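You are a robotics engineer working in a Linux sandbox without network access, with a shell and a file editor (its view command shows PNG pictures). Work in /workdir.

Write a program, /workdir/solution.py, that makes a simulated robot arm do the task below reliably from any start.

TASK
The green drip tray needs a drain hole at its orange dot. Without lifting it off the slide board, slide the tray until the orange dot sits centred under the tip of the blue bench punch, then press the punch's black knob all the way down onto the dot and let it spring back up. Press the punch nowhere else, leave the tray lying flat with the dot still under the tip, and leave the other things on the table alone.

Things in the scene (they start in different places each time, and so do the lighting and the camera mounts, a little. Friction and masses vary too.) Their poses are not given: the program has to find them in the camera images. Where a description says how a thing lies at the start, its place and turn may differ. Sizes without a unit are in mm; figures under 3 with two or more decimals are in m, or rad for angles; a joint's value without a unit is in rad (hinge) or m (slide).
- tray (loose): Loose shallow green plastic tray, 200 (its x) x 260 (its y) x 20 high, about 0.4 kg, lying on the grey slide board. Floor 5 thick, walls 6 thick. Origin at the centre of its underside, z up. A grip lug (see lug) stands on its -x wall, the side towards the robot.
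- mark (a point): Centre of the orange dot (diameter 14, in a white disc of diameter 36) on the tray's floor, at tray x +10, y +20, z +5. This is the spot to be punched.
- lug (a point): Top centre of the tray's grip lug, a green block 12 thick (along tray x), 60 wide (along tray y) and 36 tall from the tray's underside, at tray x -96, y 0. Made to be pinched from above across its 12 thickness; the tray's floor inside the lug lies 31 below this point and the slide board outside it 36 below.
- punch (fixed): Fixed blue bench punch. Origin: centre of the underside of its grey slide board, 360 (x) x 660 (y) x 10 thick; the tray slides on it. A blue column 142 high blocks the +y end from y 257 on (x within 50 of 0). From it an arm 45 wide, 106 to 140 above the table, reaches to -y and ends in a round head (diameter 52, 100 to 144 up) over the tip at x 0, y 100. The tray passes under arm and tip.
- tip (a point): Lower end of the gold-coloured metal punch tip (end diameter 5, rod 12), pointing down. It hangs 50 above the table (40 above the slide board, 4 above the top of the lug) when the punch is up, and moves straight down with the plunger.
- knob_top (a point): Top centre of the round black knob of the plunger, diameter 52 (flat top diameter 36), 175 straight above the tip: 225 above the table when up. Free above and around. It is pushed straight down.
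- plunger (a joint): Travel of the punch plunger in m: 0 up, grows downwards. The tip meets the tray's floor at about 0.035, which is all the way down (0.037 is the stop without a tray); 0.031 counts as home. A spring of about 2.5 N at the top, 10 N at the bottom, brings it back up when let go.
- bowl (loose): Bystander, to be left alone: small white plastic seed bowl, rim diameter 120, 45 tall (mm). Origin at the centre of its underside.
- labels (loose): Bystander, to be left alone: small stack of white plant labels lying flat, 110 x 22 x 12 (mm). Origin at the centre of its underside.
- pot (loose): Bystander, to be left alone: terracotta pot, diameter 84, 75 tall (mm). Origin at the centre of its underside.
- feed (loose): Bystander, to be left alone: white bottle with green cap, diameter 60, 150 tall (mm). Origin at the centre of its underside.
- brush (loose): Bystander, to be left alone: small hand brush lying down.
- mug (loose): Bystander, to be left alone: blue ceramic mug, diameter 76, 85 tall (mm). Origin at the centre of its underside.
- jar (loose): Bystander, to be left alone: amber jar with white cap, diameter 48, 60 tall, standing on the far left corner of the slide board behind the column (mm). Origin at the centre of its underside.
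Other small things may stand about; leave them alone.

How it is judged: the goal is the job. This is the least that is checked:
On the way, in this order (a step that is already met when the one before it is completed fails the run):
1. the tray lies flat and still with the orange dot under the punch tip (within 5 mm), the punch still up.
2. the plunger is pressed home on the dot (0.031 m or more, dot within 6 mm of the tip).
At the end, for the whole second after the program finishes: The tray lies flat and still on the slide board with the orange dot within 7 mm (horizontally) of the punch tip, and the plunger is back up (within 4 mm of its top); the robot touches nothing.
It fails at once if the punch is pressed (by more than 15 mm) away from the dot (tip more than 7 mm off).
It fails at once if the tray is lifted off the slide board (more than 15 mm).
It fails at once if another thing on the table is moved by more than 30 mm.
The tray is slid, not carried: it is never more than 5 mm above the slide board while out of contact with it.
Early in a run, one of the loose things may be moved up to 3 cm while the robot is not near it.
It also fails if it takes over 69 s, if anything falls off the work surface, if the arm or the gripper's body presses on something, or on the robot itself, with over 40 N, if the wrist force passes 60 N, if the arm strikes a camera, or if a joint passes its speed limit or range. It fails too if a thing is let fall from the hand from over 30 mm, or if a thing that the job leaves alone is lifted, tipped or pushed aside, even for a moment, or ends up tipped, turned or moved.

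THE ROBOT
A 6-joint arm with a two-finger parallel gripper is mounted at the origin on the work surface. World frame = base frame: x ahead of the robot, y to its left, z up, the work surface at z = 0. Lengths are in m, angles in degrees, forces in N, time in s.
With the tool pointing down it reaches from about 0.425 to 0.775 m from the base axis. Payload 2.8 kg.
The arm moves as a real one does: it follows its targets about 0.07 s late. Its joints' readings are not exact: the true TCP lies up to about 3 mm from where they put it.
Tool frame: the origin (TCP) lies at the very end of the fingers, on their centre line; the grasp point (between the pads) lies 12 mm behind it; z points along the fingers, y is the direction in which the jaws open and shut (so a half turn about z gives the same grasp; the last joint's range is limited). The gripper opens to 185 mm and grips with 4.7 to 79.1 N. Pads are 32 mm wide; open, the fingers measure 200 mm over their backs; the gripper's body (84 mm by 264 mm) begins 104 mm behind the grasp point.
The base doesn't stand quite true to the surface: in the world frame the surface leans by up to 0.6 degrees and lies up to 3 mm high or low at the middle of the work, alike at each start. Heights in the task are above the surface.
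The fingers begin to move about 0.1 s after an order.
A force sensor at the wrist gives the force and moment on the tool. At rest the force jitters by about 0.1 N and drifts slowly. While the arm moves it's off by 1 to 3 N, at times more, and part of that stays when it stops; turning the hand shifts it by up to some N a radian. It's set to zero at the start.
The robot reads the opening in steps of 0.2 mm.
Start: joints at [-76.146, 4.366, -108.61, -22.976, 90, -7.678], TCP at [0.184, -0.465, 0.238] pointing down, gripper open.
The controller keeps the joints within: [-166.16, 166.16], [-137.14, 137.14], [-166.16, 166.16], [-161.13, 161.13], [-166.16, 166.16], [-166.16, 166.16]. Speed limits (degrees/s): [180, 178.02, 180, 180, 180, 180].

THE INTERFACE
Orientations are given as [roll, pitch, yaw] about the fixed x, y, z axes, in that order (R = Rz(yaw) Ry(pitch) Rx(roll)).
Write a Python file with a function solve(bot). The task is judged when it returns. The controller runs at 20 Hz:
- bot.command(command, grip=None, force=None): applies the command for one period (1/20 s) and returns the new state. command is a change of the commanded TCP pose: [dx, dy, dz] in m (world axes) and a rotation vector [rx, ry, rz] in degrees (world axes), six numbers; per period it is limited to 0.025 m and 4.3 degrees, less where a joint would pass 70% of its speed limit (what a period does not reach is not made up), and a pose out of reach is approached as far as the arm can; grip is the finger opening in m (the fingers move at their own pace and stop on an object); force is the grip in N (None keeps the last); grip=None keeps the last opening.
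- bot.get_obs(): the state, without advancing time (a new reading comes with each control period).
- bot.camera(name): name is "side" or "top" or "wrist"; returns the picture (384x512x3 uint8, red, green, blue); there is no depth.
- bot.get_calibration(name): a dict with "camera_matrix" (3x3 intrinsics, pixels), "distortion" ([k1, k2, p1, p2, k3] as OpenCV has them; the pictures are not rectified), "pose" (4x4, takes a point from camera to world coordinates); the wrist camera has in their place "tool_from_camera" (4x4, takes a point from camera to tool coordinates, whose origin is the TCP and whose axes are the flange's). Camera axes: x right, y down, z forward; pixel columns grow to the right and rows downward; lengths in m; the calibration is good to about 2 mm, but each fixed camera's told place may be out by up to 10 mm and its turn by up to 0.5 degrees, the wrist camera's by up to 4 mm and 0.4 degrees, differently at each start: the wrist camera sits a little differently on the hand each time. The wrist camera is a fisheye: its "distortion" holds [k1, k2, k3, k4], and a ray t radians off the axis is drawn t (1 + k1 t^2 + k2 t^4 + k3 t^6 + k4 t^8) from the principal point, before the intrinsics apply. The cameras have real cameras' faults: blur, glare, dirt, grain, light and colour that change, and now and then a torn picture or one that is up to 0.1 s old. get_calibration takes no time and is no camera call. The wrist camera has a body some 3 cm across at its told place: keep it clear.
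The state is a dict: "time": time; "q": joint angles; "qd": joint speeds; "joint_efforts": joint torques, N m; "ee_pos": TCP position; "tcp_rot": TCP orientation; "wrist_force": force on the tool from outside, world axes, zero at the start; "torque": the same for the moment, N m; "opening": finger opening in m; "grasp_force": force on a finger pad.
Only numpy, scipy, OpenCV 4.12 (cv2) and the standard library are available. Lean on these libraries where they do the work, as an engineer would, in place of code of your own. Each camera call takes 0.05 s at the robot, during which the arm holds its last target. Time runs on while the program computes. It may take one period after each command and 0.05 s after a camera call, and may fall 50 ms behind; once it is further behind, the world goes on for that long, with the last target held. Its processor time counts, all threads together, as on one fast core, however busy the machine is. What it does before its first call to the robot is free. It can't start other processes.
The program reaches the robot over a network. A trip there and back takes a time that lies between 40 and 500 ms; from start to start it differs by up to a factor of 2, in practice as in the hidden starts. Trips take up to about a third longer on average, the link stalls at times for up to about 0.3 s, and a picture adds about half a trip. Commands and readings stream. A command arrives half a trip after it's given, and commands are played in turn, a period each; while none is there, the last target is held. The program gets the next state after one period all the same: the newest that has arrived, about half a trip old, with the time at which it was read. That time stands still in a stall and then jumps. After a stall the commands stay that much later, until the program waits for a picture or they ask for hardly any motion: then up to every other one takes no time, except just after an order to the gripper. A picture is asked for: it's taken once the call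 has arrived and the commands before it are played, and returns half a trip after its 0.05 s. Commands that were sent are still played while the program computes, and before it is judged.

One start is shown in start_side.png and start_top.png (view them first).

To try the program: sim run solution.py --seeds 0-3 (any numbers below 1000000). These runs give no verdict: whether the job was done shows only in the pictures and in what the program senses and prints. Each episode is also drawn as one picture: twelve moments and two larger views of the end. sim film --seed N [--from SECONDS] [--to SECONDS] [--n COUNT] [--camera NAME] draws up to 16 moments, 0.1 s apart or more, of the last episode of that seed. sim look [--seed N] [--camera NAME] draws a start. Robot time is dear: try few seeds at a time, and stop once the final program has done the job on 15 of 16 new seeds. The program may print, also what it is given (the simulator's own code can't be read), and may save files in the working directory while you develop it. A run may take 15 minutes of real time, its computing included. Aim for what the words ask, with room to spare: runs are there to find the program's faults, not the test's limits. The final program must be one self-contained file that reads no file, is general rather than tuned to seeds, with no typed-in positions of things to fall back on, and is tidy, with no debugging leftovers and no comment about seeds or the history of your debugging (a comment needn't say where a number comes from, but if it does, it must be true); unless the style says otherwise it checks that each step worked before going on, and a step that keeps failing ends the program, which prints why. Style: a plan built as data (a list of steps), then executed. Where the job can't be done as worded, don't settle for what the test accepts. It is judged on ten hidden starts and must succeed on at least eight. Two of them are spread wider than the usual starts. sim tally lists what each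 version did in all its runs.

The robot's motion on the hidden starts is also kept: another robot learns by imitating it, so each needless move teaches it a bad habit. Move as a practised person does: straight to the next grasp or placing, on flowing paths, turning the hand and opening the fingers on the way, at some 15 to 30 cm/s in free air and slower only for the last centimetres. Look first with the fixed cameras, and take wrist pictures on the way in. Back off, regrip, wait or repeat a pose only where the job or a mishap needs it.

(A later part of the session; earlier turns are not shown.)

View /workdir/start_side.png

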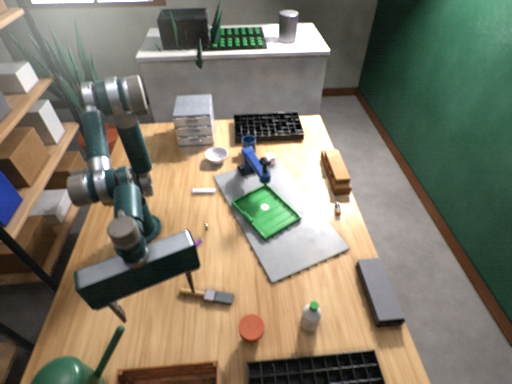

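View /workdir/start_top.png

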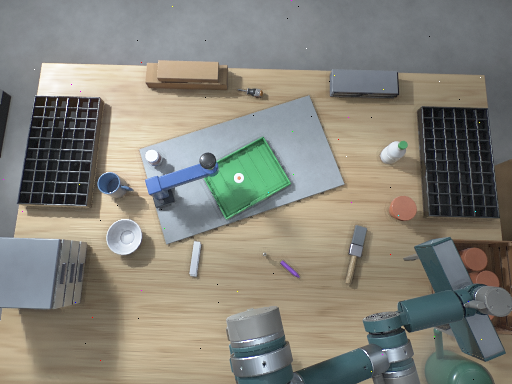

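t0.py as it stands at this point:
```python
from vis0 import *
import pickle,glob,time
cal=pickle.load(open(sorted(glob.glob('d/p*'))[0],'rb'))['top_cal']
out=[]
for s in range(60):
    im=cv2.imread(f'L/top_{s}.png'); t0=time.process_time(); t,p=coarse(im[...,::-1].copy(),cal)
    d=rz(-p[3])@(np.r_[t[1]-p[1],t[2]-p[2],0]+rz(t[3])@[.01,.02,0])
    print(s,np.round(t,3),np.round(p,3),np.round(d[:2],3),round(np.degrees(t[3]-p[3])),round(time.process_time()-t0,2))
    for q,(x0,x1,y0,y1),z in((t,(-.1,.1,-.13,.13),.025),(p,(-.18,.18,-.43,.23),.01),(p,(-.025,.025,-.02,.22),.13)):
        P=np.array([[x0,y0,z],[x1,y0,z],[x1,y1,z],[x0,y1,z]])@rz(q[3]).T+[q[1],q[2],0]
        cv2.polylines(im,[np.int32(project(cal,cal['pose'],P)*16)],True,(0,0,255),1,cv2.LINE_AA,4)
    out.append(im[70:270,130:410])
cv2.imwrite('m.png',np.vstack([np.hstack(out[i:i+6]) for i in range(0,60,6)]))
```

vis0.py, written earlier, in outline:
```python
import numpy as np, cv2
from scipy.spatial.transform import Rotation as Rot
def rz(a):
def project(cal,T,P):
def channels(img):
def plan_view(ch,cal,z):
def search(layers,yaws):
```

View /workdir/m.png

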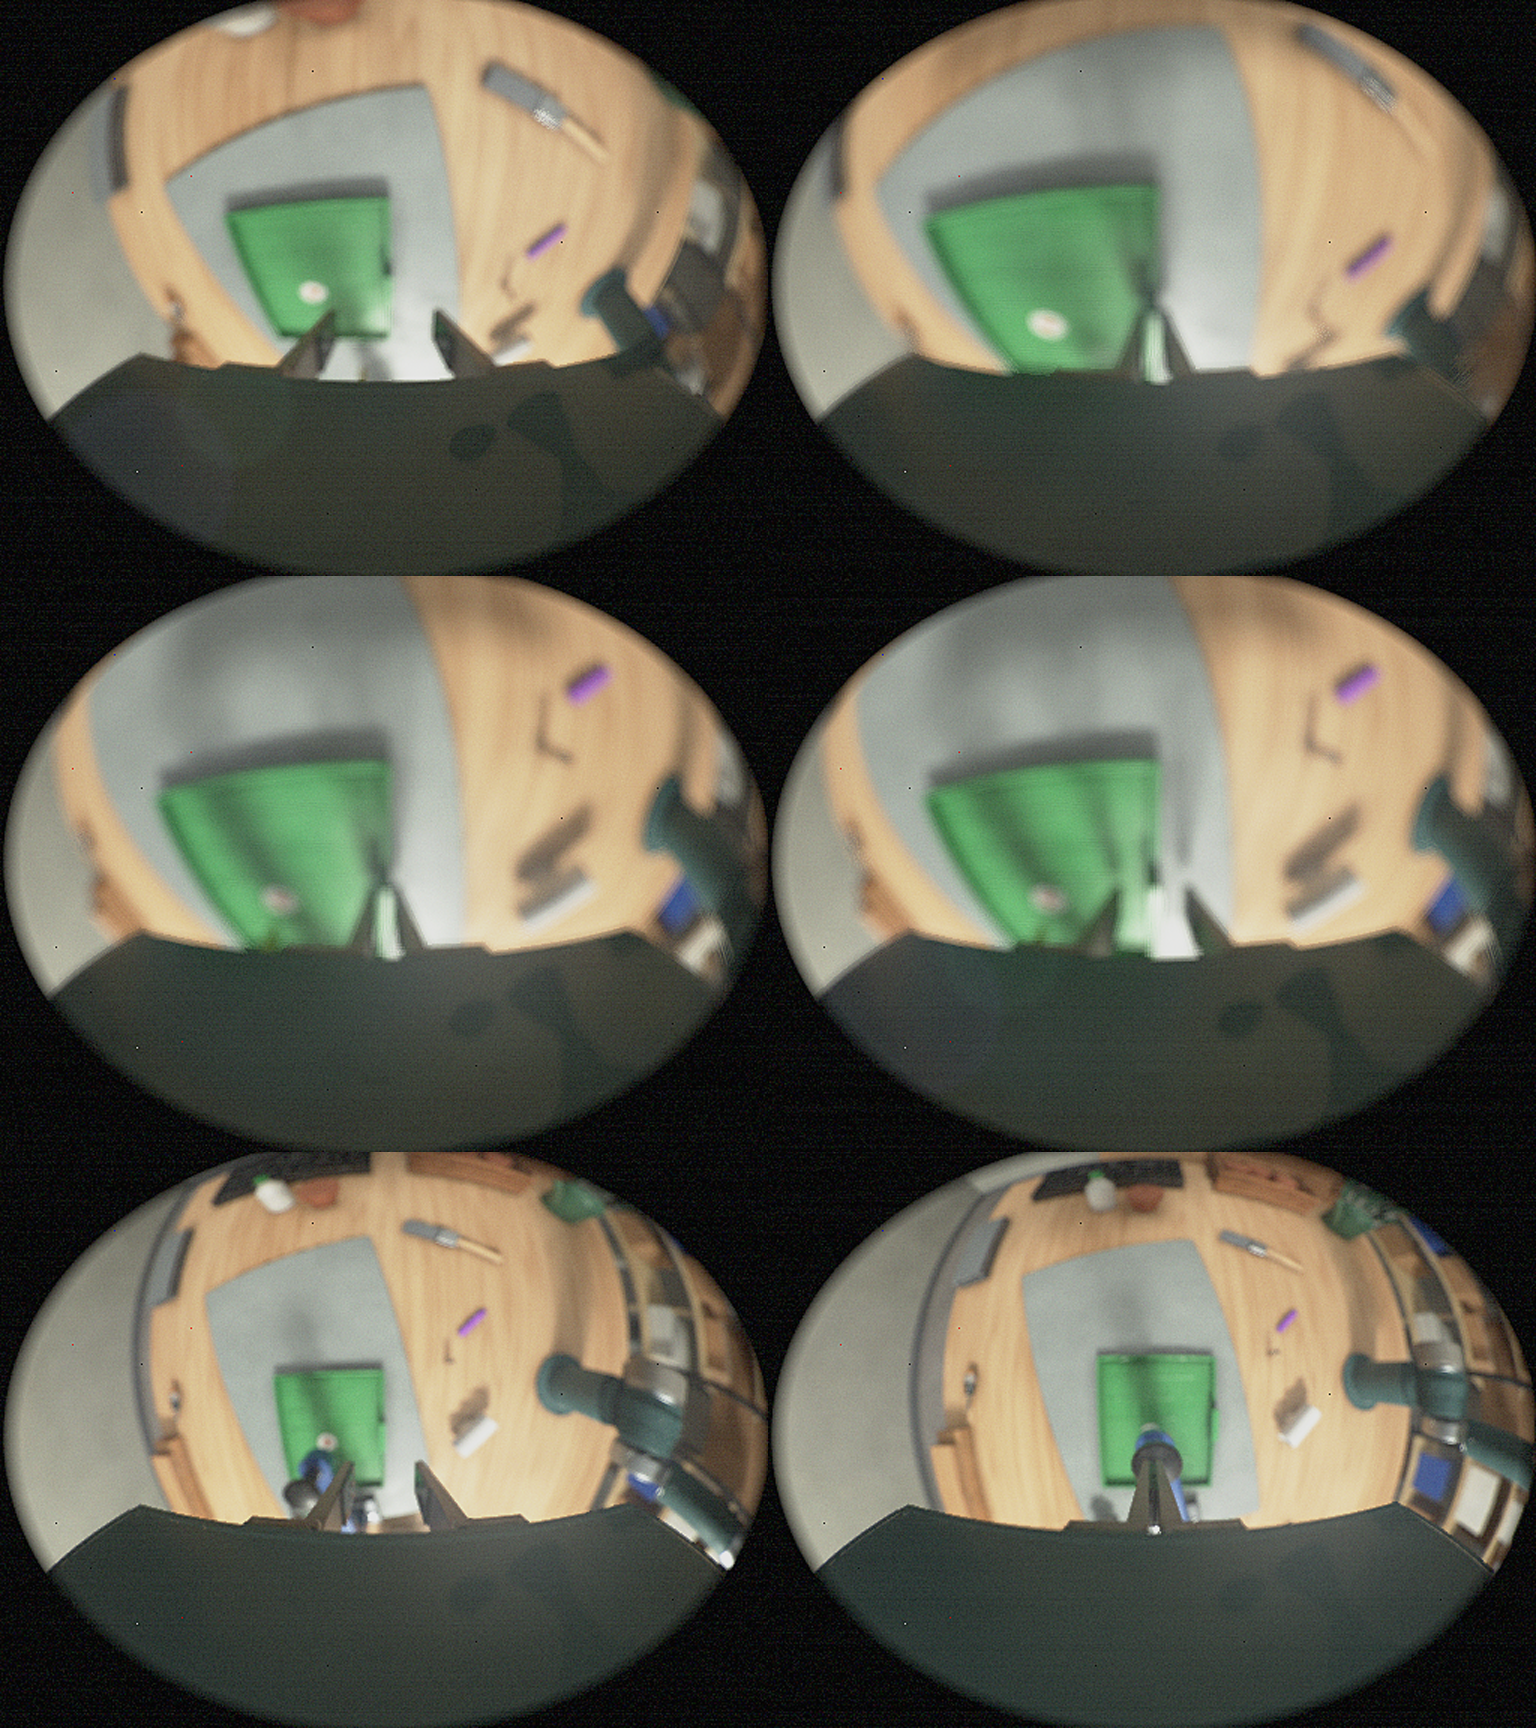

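```bash
cd /workdir; python3 -c "
import pickle,numpy as np,cv2
D=pickle.load(open('d/ex.pkl','rb'))
P=D['pics']; print([(i,p['name'],p['tag'],p['obs']['q'].round(1)) for i,p in enumerate(P)])
z=lambda im,f:cv2.resize(im[...,::-1],None,fx=f,fy=f,interpolation=cv2.INTER_CUBIC)
a=z(P[6]['img'][100:292,110:366],3);b=z(P[7]['img'][100:292,130:386],3);c=z(P[-1]['img'][100:292,130:386],3);d=z(P[5]['img'][170:266,130:258],6)
cv2.imwrite('m.png',np.vstack([np.hstack([a,b]),np.hstack([c,d])]))
"
```

View /workdir/m.png

View /workdir/pics/film_3_0.png

```text
[(0, 'top', '', array([ -76.1,    4.4, -108.7,  -22.9,   90. ,   -7.7])), (1, 'side', '', array([ -76.1,    4.4, -108.7,  -22.9,   90. ,   -7.7])), (2, 'wrist', '', array([ -76.1,    4.4, -108.7,  -22.9,   90. ,   -7.7])), (3, 'wrist', 'hover', array([ -32.5,   12.6, -115.5,  -22.2,  113.2,   54.2])), (4, 'wrist', 'grip', array([ -28.3,   27.7, -128.9,  -52.4,  114.3,   58.7])), (5, 'wrist', 'slide', array([ -10.6,   30.2, -151. ,  -85.6,  117.4,   78. ])), (6, 'top', 'slide', array([ -10.6,   30.2, -151. ,  -85.6,  117.4,   78. ])), (7, 'side', 'slide', array([ -10.6,   30.2, -151. ,  -85.6,  117.4,   78. ])), (8, 'wrist', 'open', array([ -10.6,   30.2, -151. ,  -85.6,  117.5,   78. ])), (9, 'wrist', 'up', array([  -5.5,  -15. , -116.6,  -10.5,   99.9,   84.5])), (10, 'wrist', 'over', array([   9.4,    7.1, -102.8,  -19.8,   89.9,   99.4])), (11, 'side', 'creep', array([   9.4,   11.5, -111.6,  -33.3,   89.8,   99.4]))]
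```

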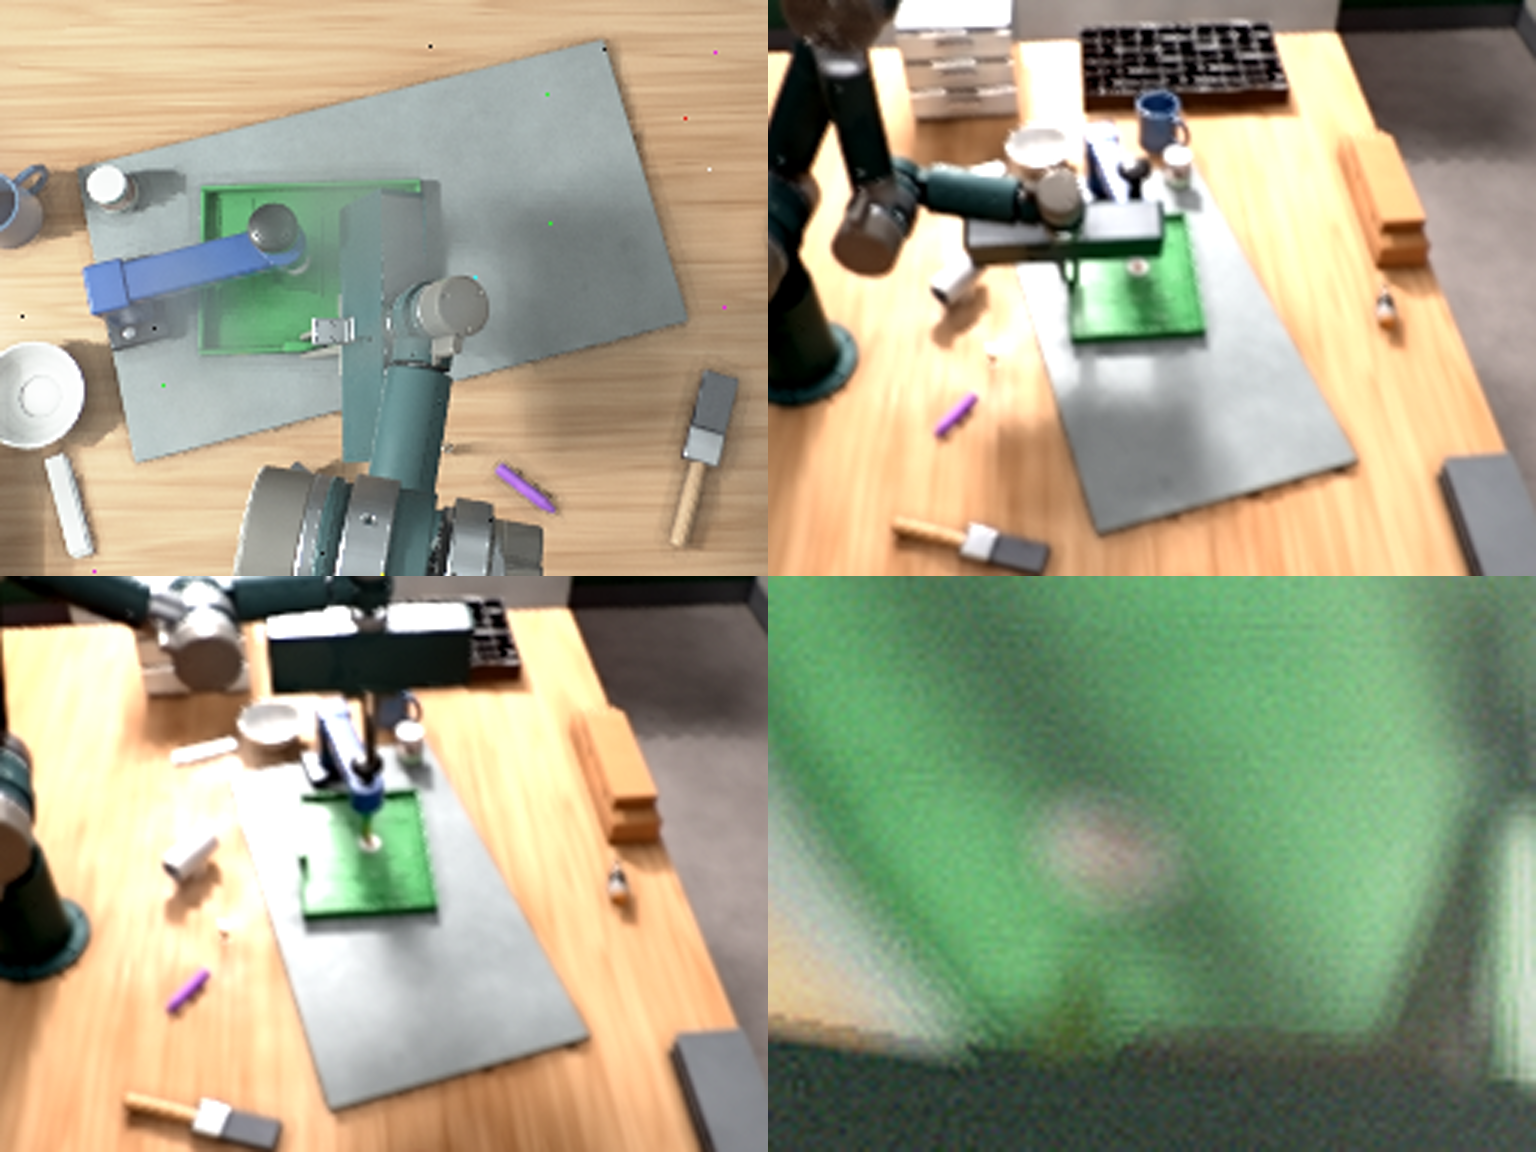

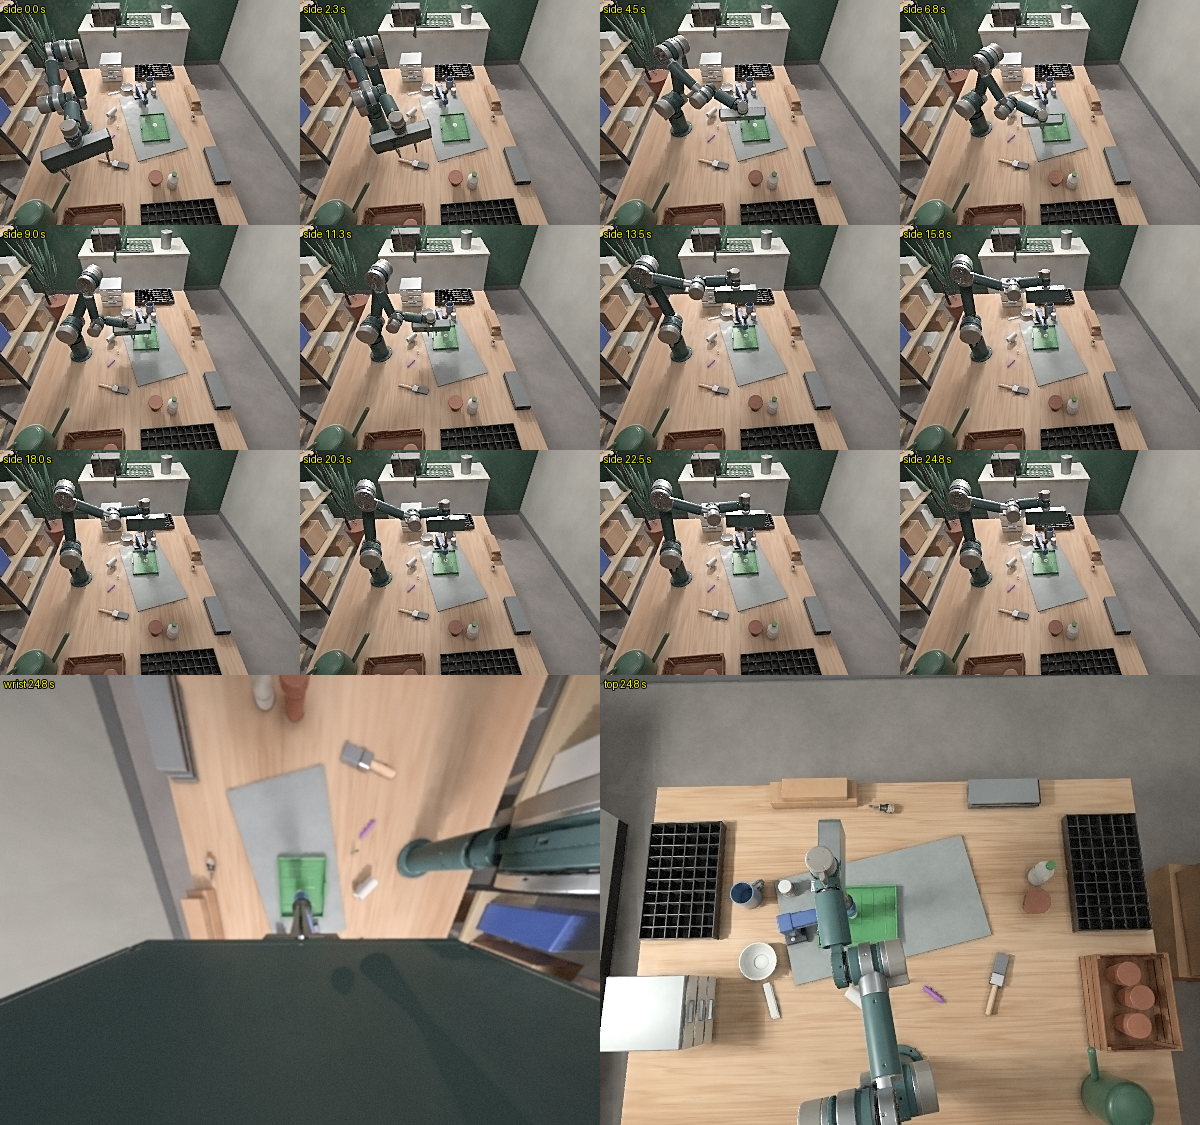

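```bash
cd /workdir; cat > kin.py <<'E'
import pickle,numpy as np
from scipy.spatial.transform import Rotation as Rot
from scipy.optimize import least_squares
np.set_printoptions(precision=4,suppress=True)
D=pickle.load(open('d/ex.pkl','rb'))['log']
q=np.radians([l['q'] for l in D]);P=np.array([l['ee_pos'] for l in D]);R=Rot.from_euler('xyz',[l['tcp_rot'] for l in D],degrees=True).as_matrix()
c,s=np.cos(q[:,0]),np.sin(q[:,0]); er=np.c_[c,s,0*c]; et=np.c_[-s,c,0*c]; ez=np.array([0,0,1.])+0*er
d=lambda a:np.sin(a)[:,None]*er+np.cos(a)[:,None]*ez
a2=q[:,1];a3=a2-q[:,2];a4=a3+q[:,3]
A=np.stack([ez,d(a2),d(a3),d(a4),et,R[:,:,2],er],-1).reshape(-1,7)
x,res,*_=np.linalg.lstsq(A,P.ravel(),rcond=None);print(x,np.abs(A@x-P.ravel()).max())
print(np.abs((d(a4)*R[:,:,2]).sum(1)).max())
for i in (0,60,150,250): print(np.degrees(q[i]),(R[i,:,2]@et[i]),np.cos(q[i,4]),np.degrees(np.arctan2(R[i,:,1]@d(a4)[i],R[i,:,0]@d(a4)[i])))
E
python3 kin.py
```

```text
[ 0.2636  0.3639  0.2775  0.2123  0.0668  0.2796 -0.    ] 5.551115123125783e-16
9.71445146547012e-16
[ -76.1467    4.3974 -108.6589  -22.9461   90.0001   -7.6783] 1.5085013175240483e-06 -1.5085013177977075e-06 7.678287750333701
[ -32.5027   12.5613 -115.4931  -22.1935  113.2185   54.192 ] 0.3942389244969567 -0.39423892449695663 -54.191995247625194
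[ -11.356    29.4465 -150.4939  -84.0969  117.2497   77.1267] 0.4578691028264642 -0.45786910282646404 -77.12668899090491
[   9.3712    7.3843 -103.8487  -21.3556   89.8889   99.3541] -0.0019383656756347927 0.0019383656756348086 -99.35405458992177
```

```bash
cd /workdir; python3 t0.py > t0.txt; cat > kin2.py <<'E'
import numpy as np,re,pickle
from scipy.spatial.transform import Rotation as Rot
from vis0 import rz
def hand(yaw,tilt): return (Rot.from_euler('z',yaw)*Rot.from_euler('x',tilt,degrees=True)*Rot.from_euler('xyz',[180,0,-90],degrees=True)).as_matrix()
def ik(p,R):
    w=p-.2796*R[:,2]; a=np.arctan2(w[1],w[0])-np.arcsin(.0668/np.hypot(*w[:2])); er=np.array([np.cos(a),np.sin(a),0]);et=np.array([-er[1],er[0],0])
    d=np.cross(R[:,2],et); d/=np.linalg.norm(d); j=w-.2123*d; r,z=j@er,j[2]-.2636; D=np.hypot(r,z)
    q3=-np.arccos(np.clip((D*D-.3639**2-.2775**2)/2/.3639/.2775,-1,1))
    return round(r,3),round(j[2],3),round(np.degrees(q3)),round(-np.degrees(np.arctan2(R[:,1]@d,R[:,0]@d)))
if __name__=='__main__':
  for l in open('t0.txt'):
    v=[float(x) for x in re.findall(r'-?\d+\.?\d*',l)]; t=v[2:5];p=v[6:9]
    g=np.r_[t[:2],0]+rz(t[2])@[-.096,-.008,.03]
    G=lambda y:ik(np.r_[p[:2],0]+rz(y)@[-.106,-.028,.03],hand(y,25))
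    print(int(v[0]),round(np.degrees(t[2])),round(np.degrees(p[2])),'start',*ik(g,hand(t[2],25)),'| goal',*G(t[2]),'|',[G(p[2]+np.radians(k))[2] for k in(-30,-15,0,15,30,45)])
  D=pickle.load(open('d/ex.pkl','rb'))['log']
  for l in D[112:160:3]: print(l['q'].round(1),l['joint_efforts'].round(1))
E
python3 kin2.py
```

```text
0 0 12 start 0.274 0.328 -130 60 | goal 0.177 0.299 -151 80 | [-160, -153, -143, -131, -120, -109]
1 18 21 start 0.433 0.341 -95 50 | goal 0.309 0.33 -123 59 | [-141, -132, -120, -108, -96, -84]
2 -54 -36 start 0.201 0.26 -147 105 | goal 0.207 0.223 -145 133 | [-142, -145, -143, -137, -127, -116]
3 -21 -12 start 0.287 0.308 -128 74 | goal 0.243 0.27 -138 99 | [-141, -140, -134, -124, -112, -100]
4 15 15 start 0.357 0.329 -113 60 | goal 0.267 0.318 -132 67 | [-148, -142, -132, -121, -108, -97]
5 0 9 start 0.251 0.322 -135 65 | goal 0.237 0.31 -138 73 | [-150, -142, -132, -120, -108, -97]
6 -27 0 start 0.224 0.311 -141 72 | goal 0.126 0.274 -163 96 | [-165, -156, -145, -133, -122, -112]
7 -12 -12 start 0.302 0.288 -126 87 | goal 0.261 0.285 -134 89 | [-141, -140, -134, -125, -113, -101]
8 30 9 start 0.414 0.348 -99 44 | goal 0.368 0.337 -110 54 | [-138, -134, -126, -115, -102, -89]
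9 24 21 start 0.344 0.348 -115 44 | goal 0.271 0.341 -130 50 | [-153, -144, -132, -121, -109, -99]
10 -30 -21 start 0.26 0.283 -134 90 | goal 0.269 0.234 -132 123 | [-130, -132, -131, -126, -116, -104]
11 12 6 start 0.334 0.325 -118 62 | goal 0.292 0.314 -127 70 | [-143, -139, -131, -120, -108, -95]
12 -9 6 start 0.312 0.302 -123 78 | goal 0.282 0.275 -130 96 | [-134, -130, -122, -110, -97, -84]
13 -18 3 start 0.227 0.288 -141 87 | goal 0.219 0.261 -143 104 | [-145, -141, -133, -122, -110, -97]
14 12 18 start 0.416 0.34 -99 51 | goal 0.253 0.32 -135 66 | [-149, -141, -130, -119, -107, -95]
15 -6 -9 start 0.389 0.338 -105 52 | goal 0.294 0.313 -127 71 | [-142, -137, -129, -118, -105, -92]
16 27 15 start 0.335 0.352 -116 40 | goal 0.252 0.338 -134 52 | [-160, -153, -143, -132, -120, -109]
17 -6 0 start 0.358 0.322 -113 64 | goal 0.269 0.302 -132 78 | [-143, -137, -128, -117, -104, -92]
18 21 6 start 0.35 0.337 -114 53 | goal 0.349 0.333 -114 57 | [-139, -134, -126, -114, -102, -89]
19 -12 -6 start 0.298 0.315 -126 69 | goal 0.262 0.268 -134 100 | [-137, -137, -132, -123, -111, -98]
20 -12 -24 start 0.309 0.319 -123 67 | goal 0.274 0.304 -131 77 | [-143, -143, -138, -129, -118, -105]
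21 -9 -3 start 0.242 0.301 -138 79 | goal 0.243 0.266 -138 101 | [-140, -140, -136, -127, -116, -103]
22 -6 -3 start 0.387 0.325 -106 62 | goal 0.305 0.306 -124 75 | [-137, -132, -122, -111, -98, -85]
23 -27 -18 start 0.237 0.301 -139 79 | goal 0.204 0.252 -146 111 | [-146, -147, -143, -135, -125, -113]
24 0 6 start 0.309 0.326 -123 62 | goal 0.203 0.303 -146 77 | [-156, -151, -142, -130, -119, -107]
25 18 6 start 0.517 0.36 -71 31 | goal 0.394 0.349 -104 43 | [-134, -125, -114, -101, -88, -75]
26 0 0 start 0.298 0.343 -124 49 | goal 0.198 0.305 -146 76 | [-159, -155, -146, -136, -124, -113]
27 -18 -12 start 0.322 0.282 -122 91 | goal 0.278 0.27 -131 99 | [-134, -134, -128, -119, -107, -94]
28 24 12 start 0.352 0.352 -113 40 | goal 0.253 0.337 -134 53 | [-160, -153, -143, -132, -120, -109]
29 15 24 start 0.313 0.338 -122 53 | goal 0.212 0.324 -143 63 | [-157, -147, -136, -124, -113, -103]
30 -18 -6 start 0.288 0.293 -128 84 | goal 0.269 0.262 -133 104 | [-135, -134, -128, -118, -106, -93]
31 24 27 start 0.327 0.351 -118 41 | goal 0.224 0.34 -139 51 | [-160, -149, -137, -126, -115, -105]
32 -9 -12 start 0.288 0.307 -128 74 | goal 0.235 0.282 -140 91 | [-144, -145, -141, -133, -122, -109]
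33 6 6 start 0.321 0.321 -121 66 | goal 0.245 0.299 -137 80 | [-147, -145, -137, -127, -115, -103]
34 -12 -9 start 0.212 0.293 -144 84 | goal 0.214 0.273 -144 97 | [-147, -147, -143, -134, -123, -111]
35 24 3 start 0.529 0.365 -66 24 | goal 0.395 0.354 -103 38 | [-139, -131, -120, -108, -95, -83]
36 33 6 start 0.446 0.359 -90 33 | goal 0.393 0.341 -104 50 | [-135, -132, -125, -114, -101, -88]
37 36 33 start 0.533 0.361 -65 31 | goal 0.326 0.352 -118 40 | [-143, -132, -120, -109, -98, -87]
38 0 -3 start 0.346 0.334 -115 55 | goal 0.323 0.299 -121 80 | [-132, -130, -123, -112, -100, -86]
39 12 0 start 0.416 0.35 -98 42 | goal 0.37 0.338 -109 53 | [-136, -129, -119, -107, -94, -80]
40 -36 -21 start 0.22 0.245 -143 115 | goal 0.19 0.241 -149 118 | [-148, -149, -145, -137, -126, -114]
41 15 9 start 0.456 0.333 -89 56 | goal 0.382 0.317 -107 68 | [-126, -121, -112, -100, -86, -71]
42 33 30 start 0.486 0.358 -80 33 | goal 0.324 0.346 -119 46 | [-143, -133, -121, -109, -98, -87]
43 -18 -15 start 0.254 0.321 -135 65 | goal 0.229 0.294 -141 83 | [-149, -147, -139, -128, -116, -104]
44 0 6 start 0.449 0.337 -91 53 | goal 0.317 0.316 -122 69 | [-136, -128, -117, -105, -92, -79]
45 -21 0 start 0.283 0.291 -130 85 | goal 0.234 0.248 -140 113 | [-141, -138, -132, -121, -110, -97]
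46 -6 -9 start 0.483 0.343 -81 48 | goal 0.361 0.316 -112 69 | [-129, -124, -114, -102, -89, -74]
47 6 -3 start 0.321 0.354 -119 38 | goal 0.255 0.336 -134 54 | [-158, -151, -140, -129, -117, -106]
48 -21 -9 start 0.255 0.32 -134 66 | goal 0.182 0.281 -151 92 | [-156, -152, -144, -133, -121, -109]
49 6 0 start 0.39 0.324 -105 63 | goal 0.31 0.302 -124 78 | [-136, -134, -127, -117, -105, -92]
50 -18 9 start 0.336 0.281 -118 92 | goal 0.283 0.242 -130 118 | [-130, -127, -119, -108, -95, -81]
51 18 15 start 0.421 0.356 -97 37 | goal 0.323 0.328 -120 60 | [-140, -133, -122, -110, -98, -85]
52 -51 -12 start 0.215 0.236 -144 122 | goal 0.263 0.204 -133 152 | [-135, -135, -131, -123, -112, -100]
53 0 15 start 0.27 0.333 -131 57 | goal 0.213 0.312 -143 71 | [-153, -143, -132, -120, -109, -98]
54 6 18 start 0.283 0.327 -128 61 | goal 0.24 0.31 -138 73 | [-148, -140, -129, -117, -105, -94]
55 9 15 start 0.298 0.334 -125 56 | goal 0.251 0.319 -135 66 | [-150, -142, -131, -119, -107, -96]
56 30 12 start 0.402 0.361 -101 31 | goal 0.324 0.349 -119 43 | [-151, -143, -133, -121, -109, -98]
57 -9 -3 start 0.348 0.338 -114 53 | goal 0.22 0.307 -142 74 | [-154, -148, -138, -126, -115, -103]
58 -27 0 start 0.325 0.267 -121 100 | goal 0.302 0.235 -126 122 | [-126, -123, -117, -106, -93, -79]
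59 21 3 start 0.377 0.333 -108 56 | goal 0.403 0.321 -103 65 | [-124, -122, -115, -105, -92, -77]
[ -28.3   27.7 -128.9  -52.4  114.3   58.7] [  4.4 -37.3   9.7  -6.4   1.3   0.5]
[ -28.3   27.6 -128.9  -52.4  114.3   58.7] [  6.2 -36.9   5.7  -8.    1.3   0.9]
[ -28.    27.5 -129.3  -53.   114.3   59. ] [  6.8 -37.7   2.   -8.3   2.    0.7]
[ -27.3   27.2 -130.8  -54.4  114.5   59.8] [  6.7 -36.8   2.4  -8.4   1.9   0.6]
[ -26.2   26.8 -132.6  -56.3  114.8   60.9] [  7.2 -36.    1.5  -8.6   2.    0.7]
[ -24.9   26.5 -134.9  -58.8  115.1   62.3] [  6.8 -34.7   1.8  -8.7   2.    0.6]
[ -23.3   26.3 -137.3  -61.8  115.4   64. ] [  6.6 -33.4   1.5  -8.8   2.    0.6]
[ -21.5   26.3 -139.9  -65.2  115.8   66. ] [  6.6 -29.6   1.4  -9.    2.    0.6]
[ -19.5   26.3 -142.4  -68.8  116.1   68.2] [  6.2 -11.3   1.7  -9.6   2.3   0.6]
[ -17.4   26.6 -144.8  -72.6  116.4   70.4] [  6.  -11.7   1.5  -9.7   2.4   0.6]
[ -15.4   27.3 -146.9  -76.3  116.7   72.6] [  5.5 -12.2   1.4  -9.7   2.4   0.6]
[ -13.6   28.1 -148.6  -79.8  117.    74.6] [  5.  -12.7   1.1  -9.7   2.4   0.6]
[ -12.1   28.9 -149.9  -82.6  117.1   76.3] [  4.4 -12.7   1.2  -9.7   2.4   0.5]
[ -11.1   29.7 -150.7  -84.7  117.3   77.4] [  3.8 -14.8   1.   -9.4   2.4   0.5]
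[ -10.7   30.1 -151.   -85.5  117.4   77.9] [  3.8 -15.7   0.9  -9.1   2.2   0.5]
[ -10.6   30.2 -151.   -85.6  117.4   78. ] [  1.2 -13.1   2.3  -8.9   2.2   0.6]
```

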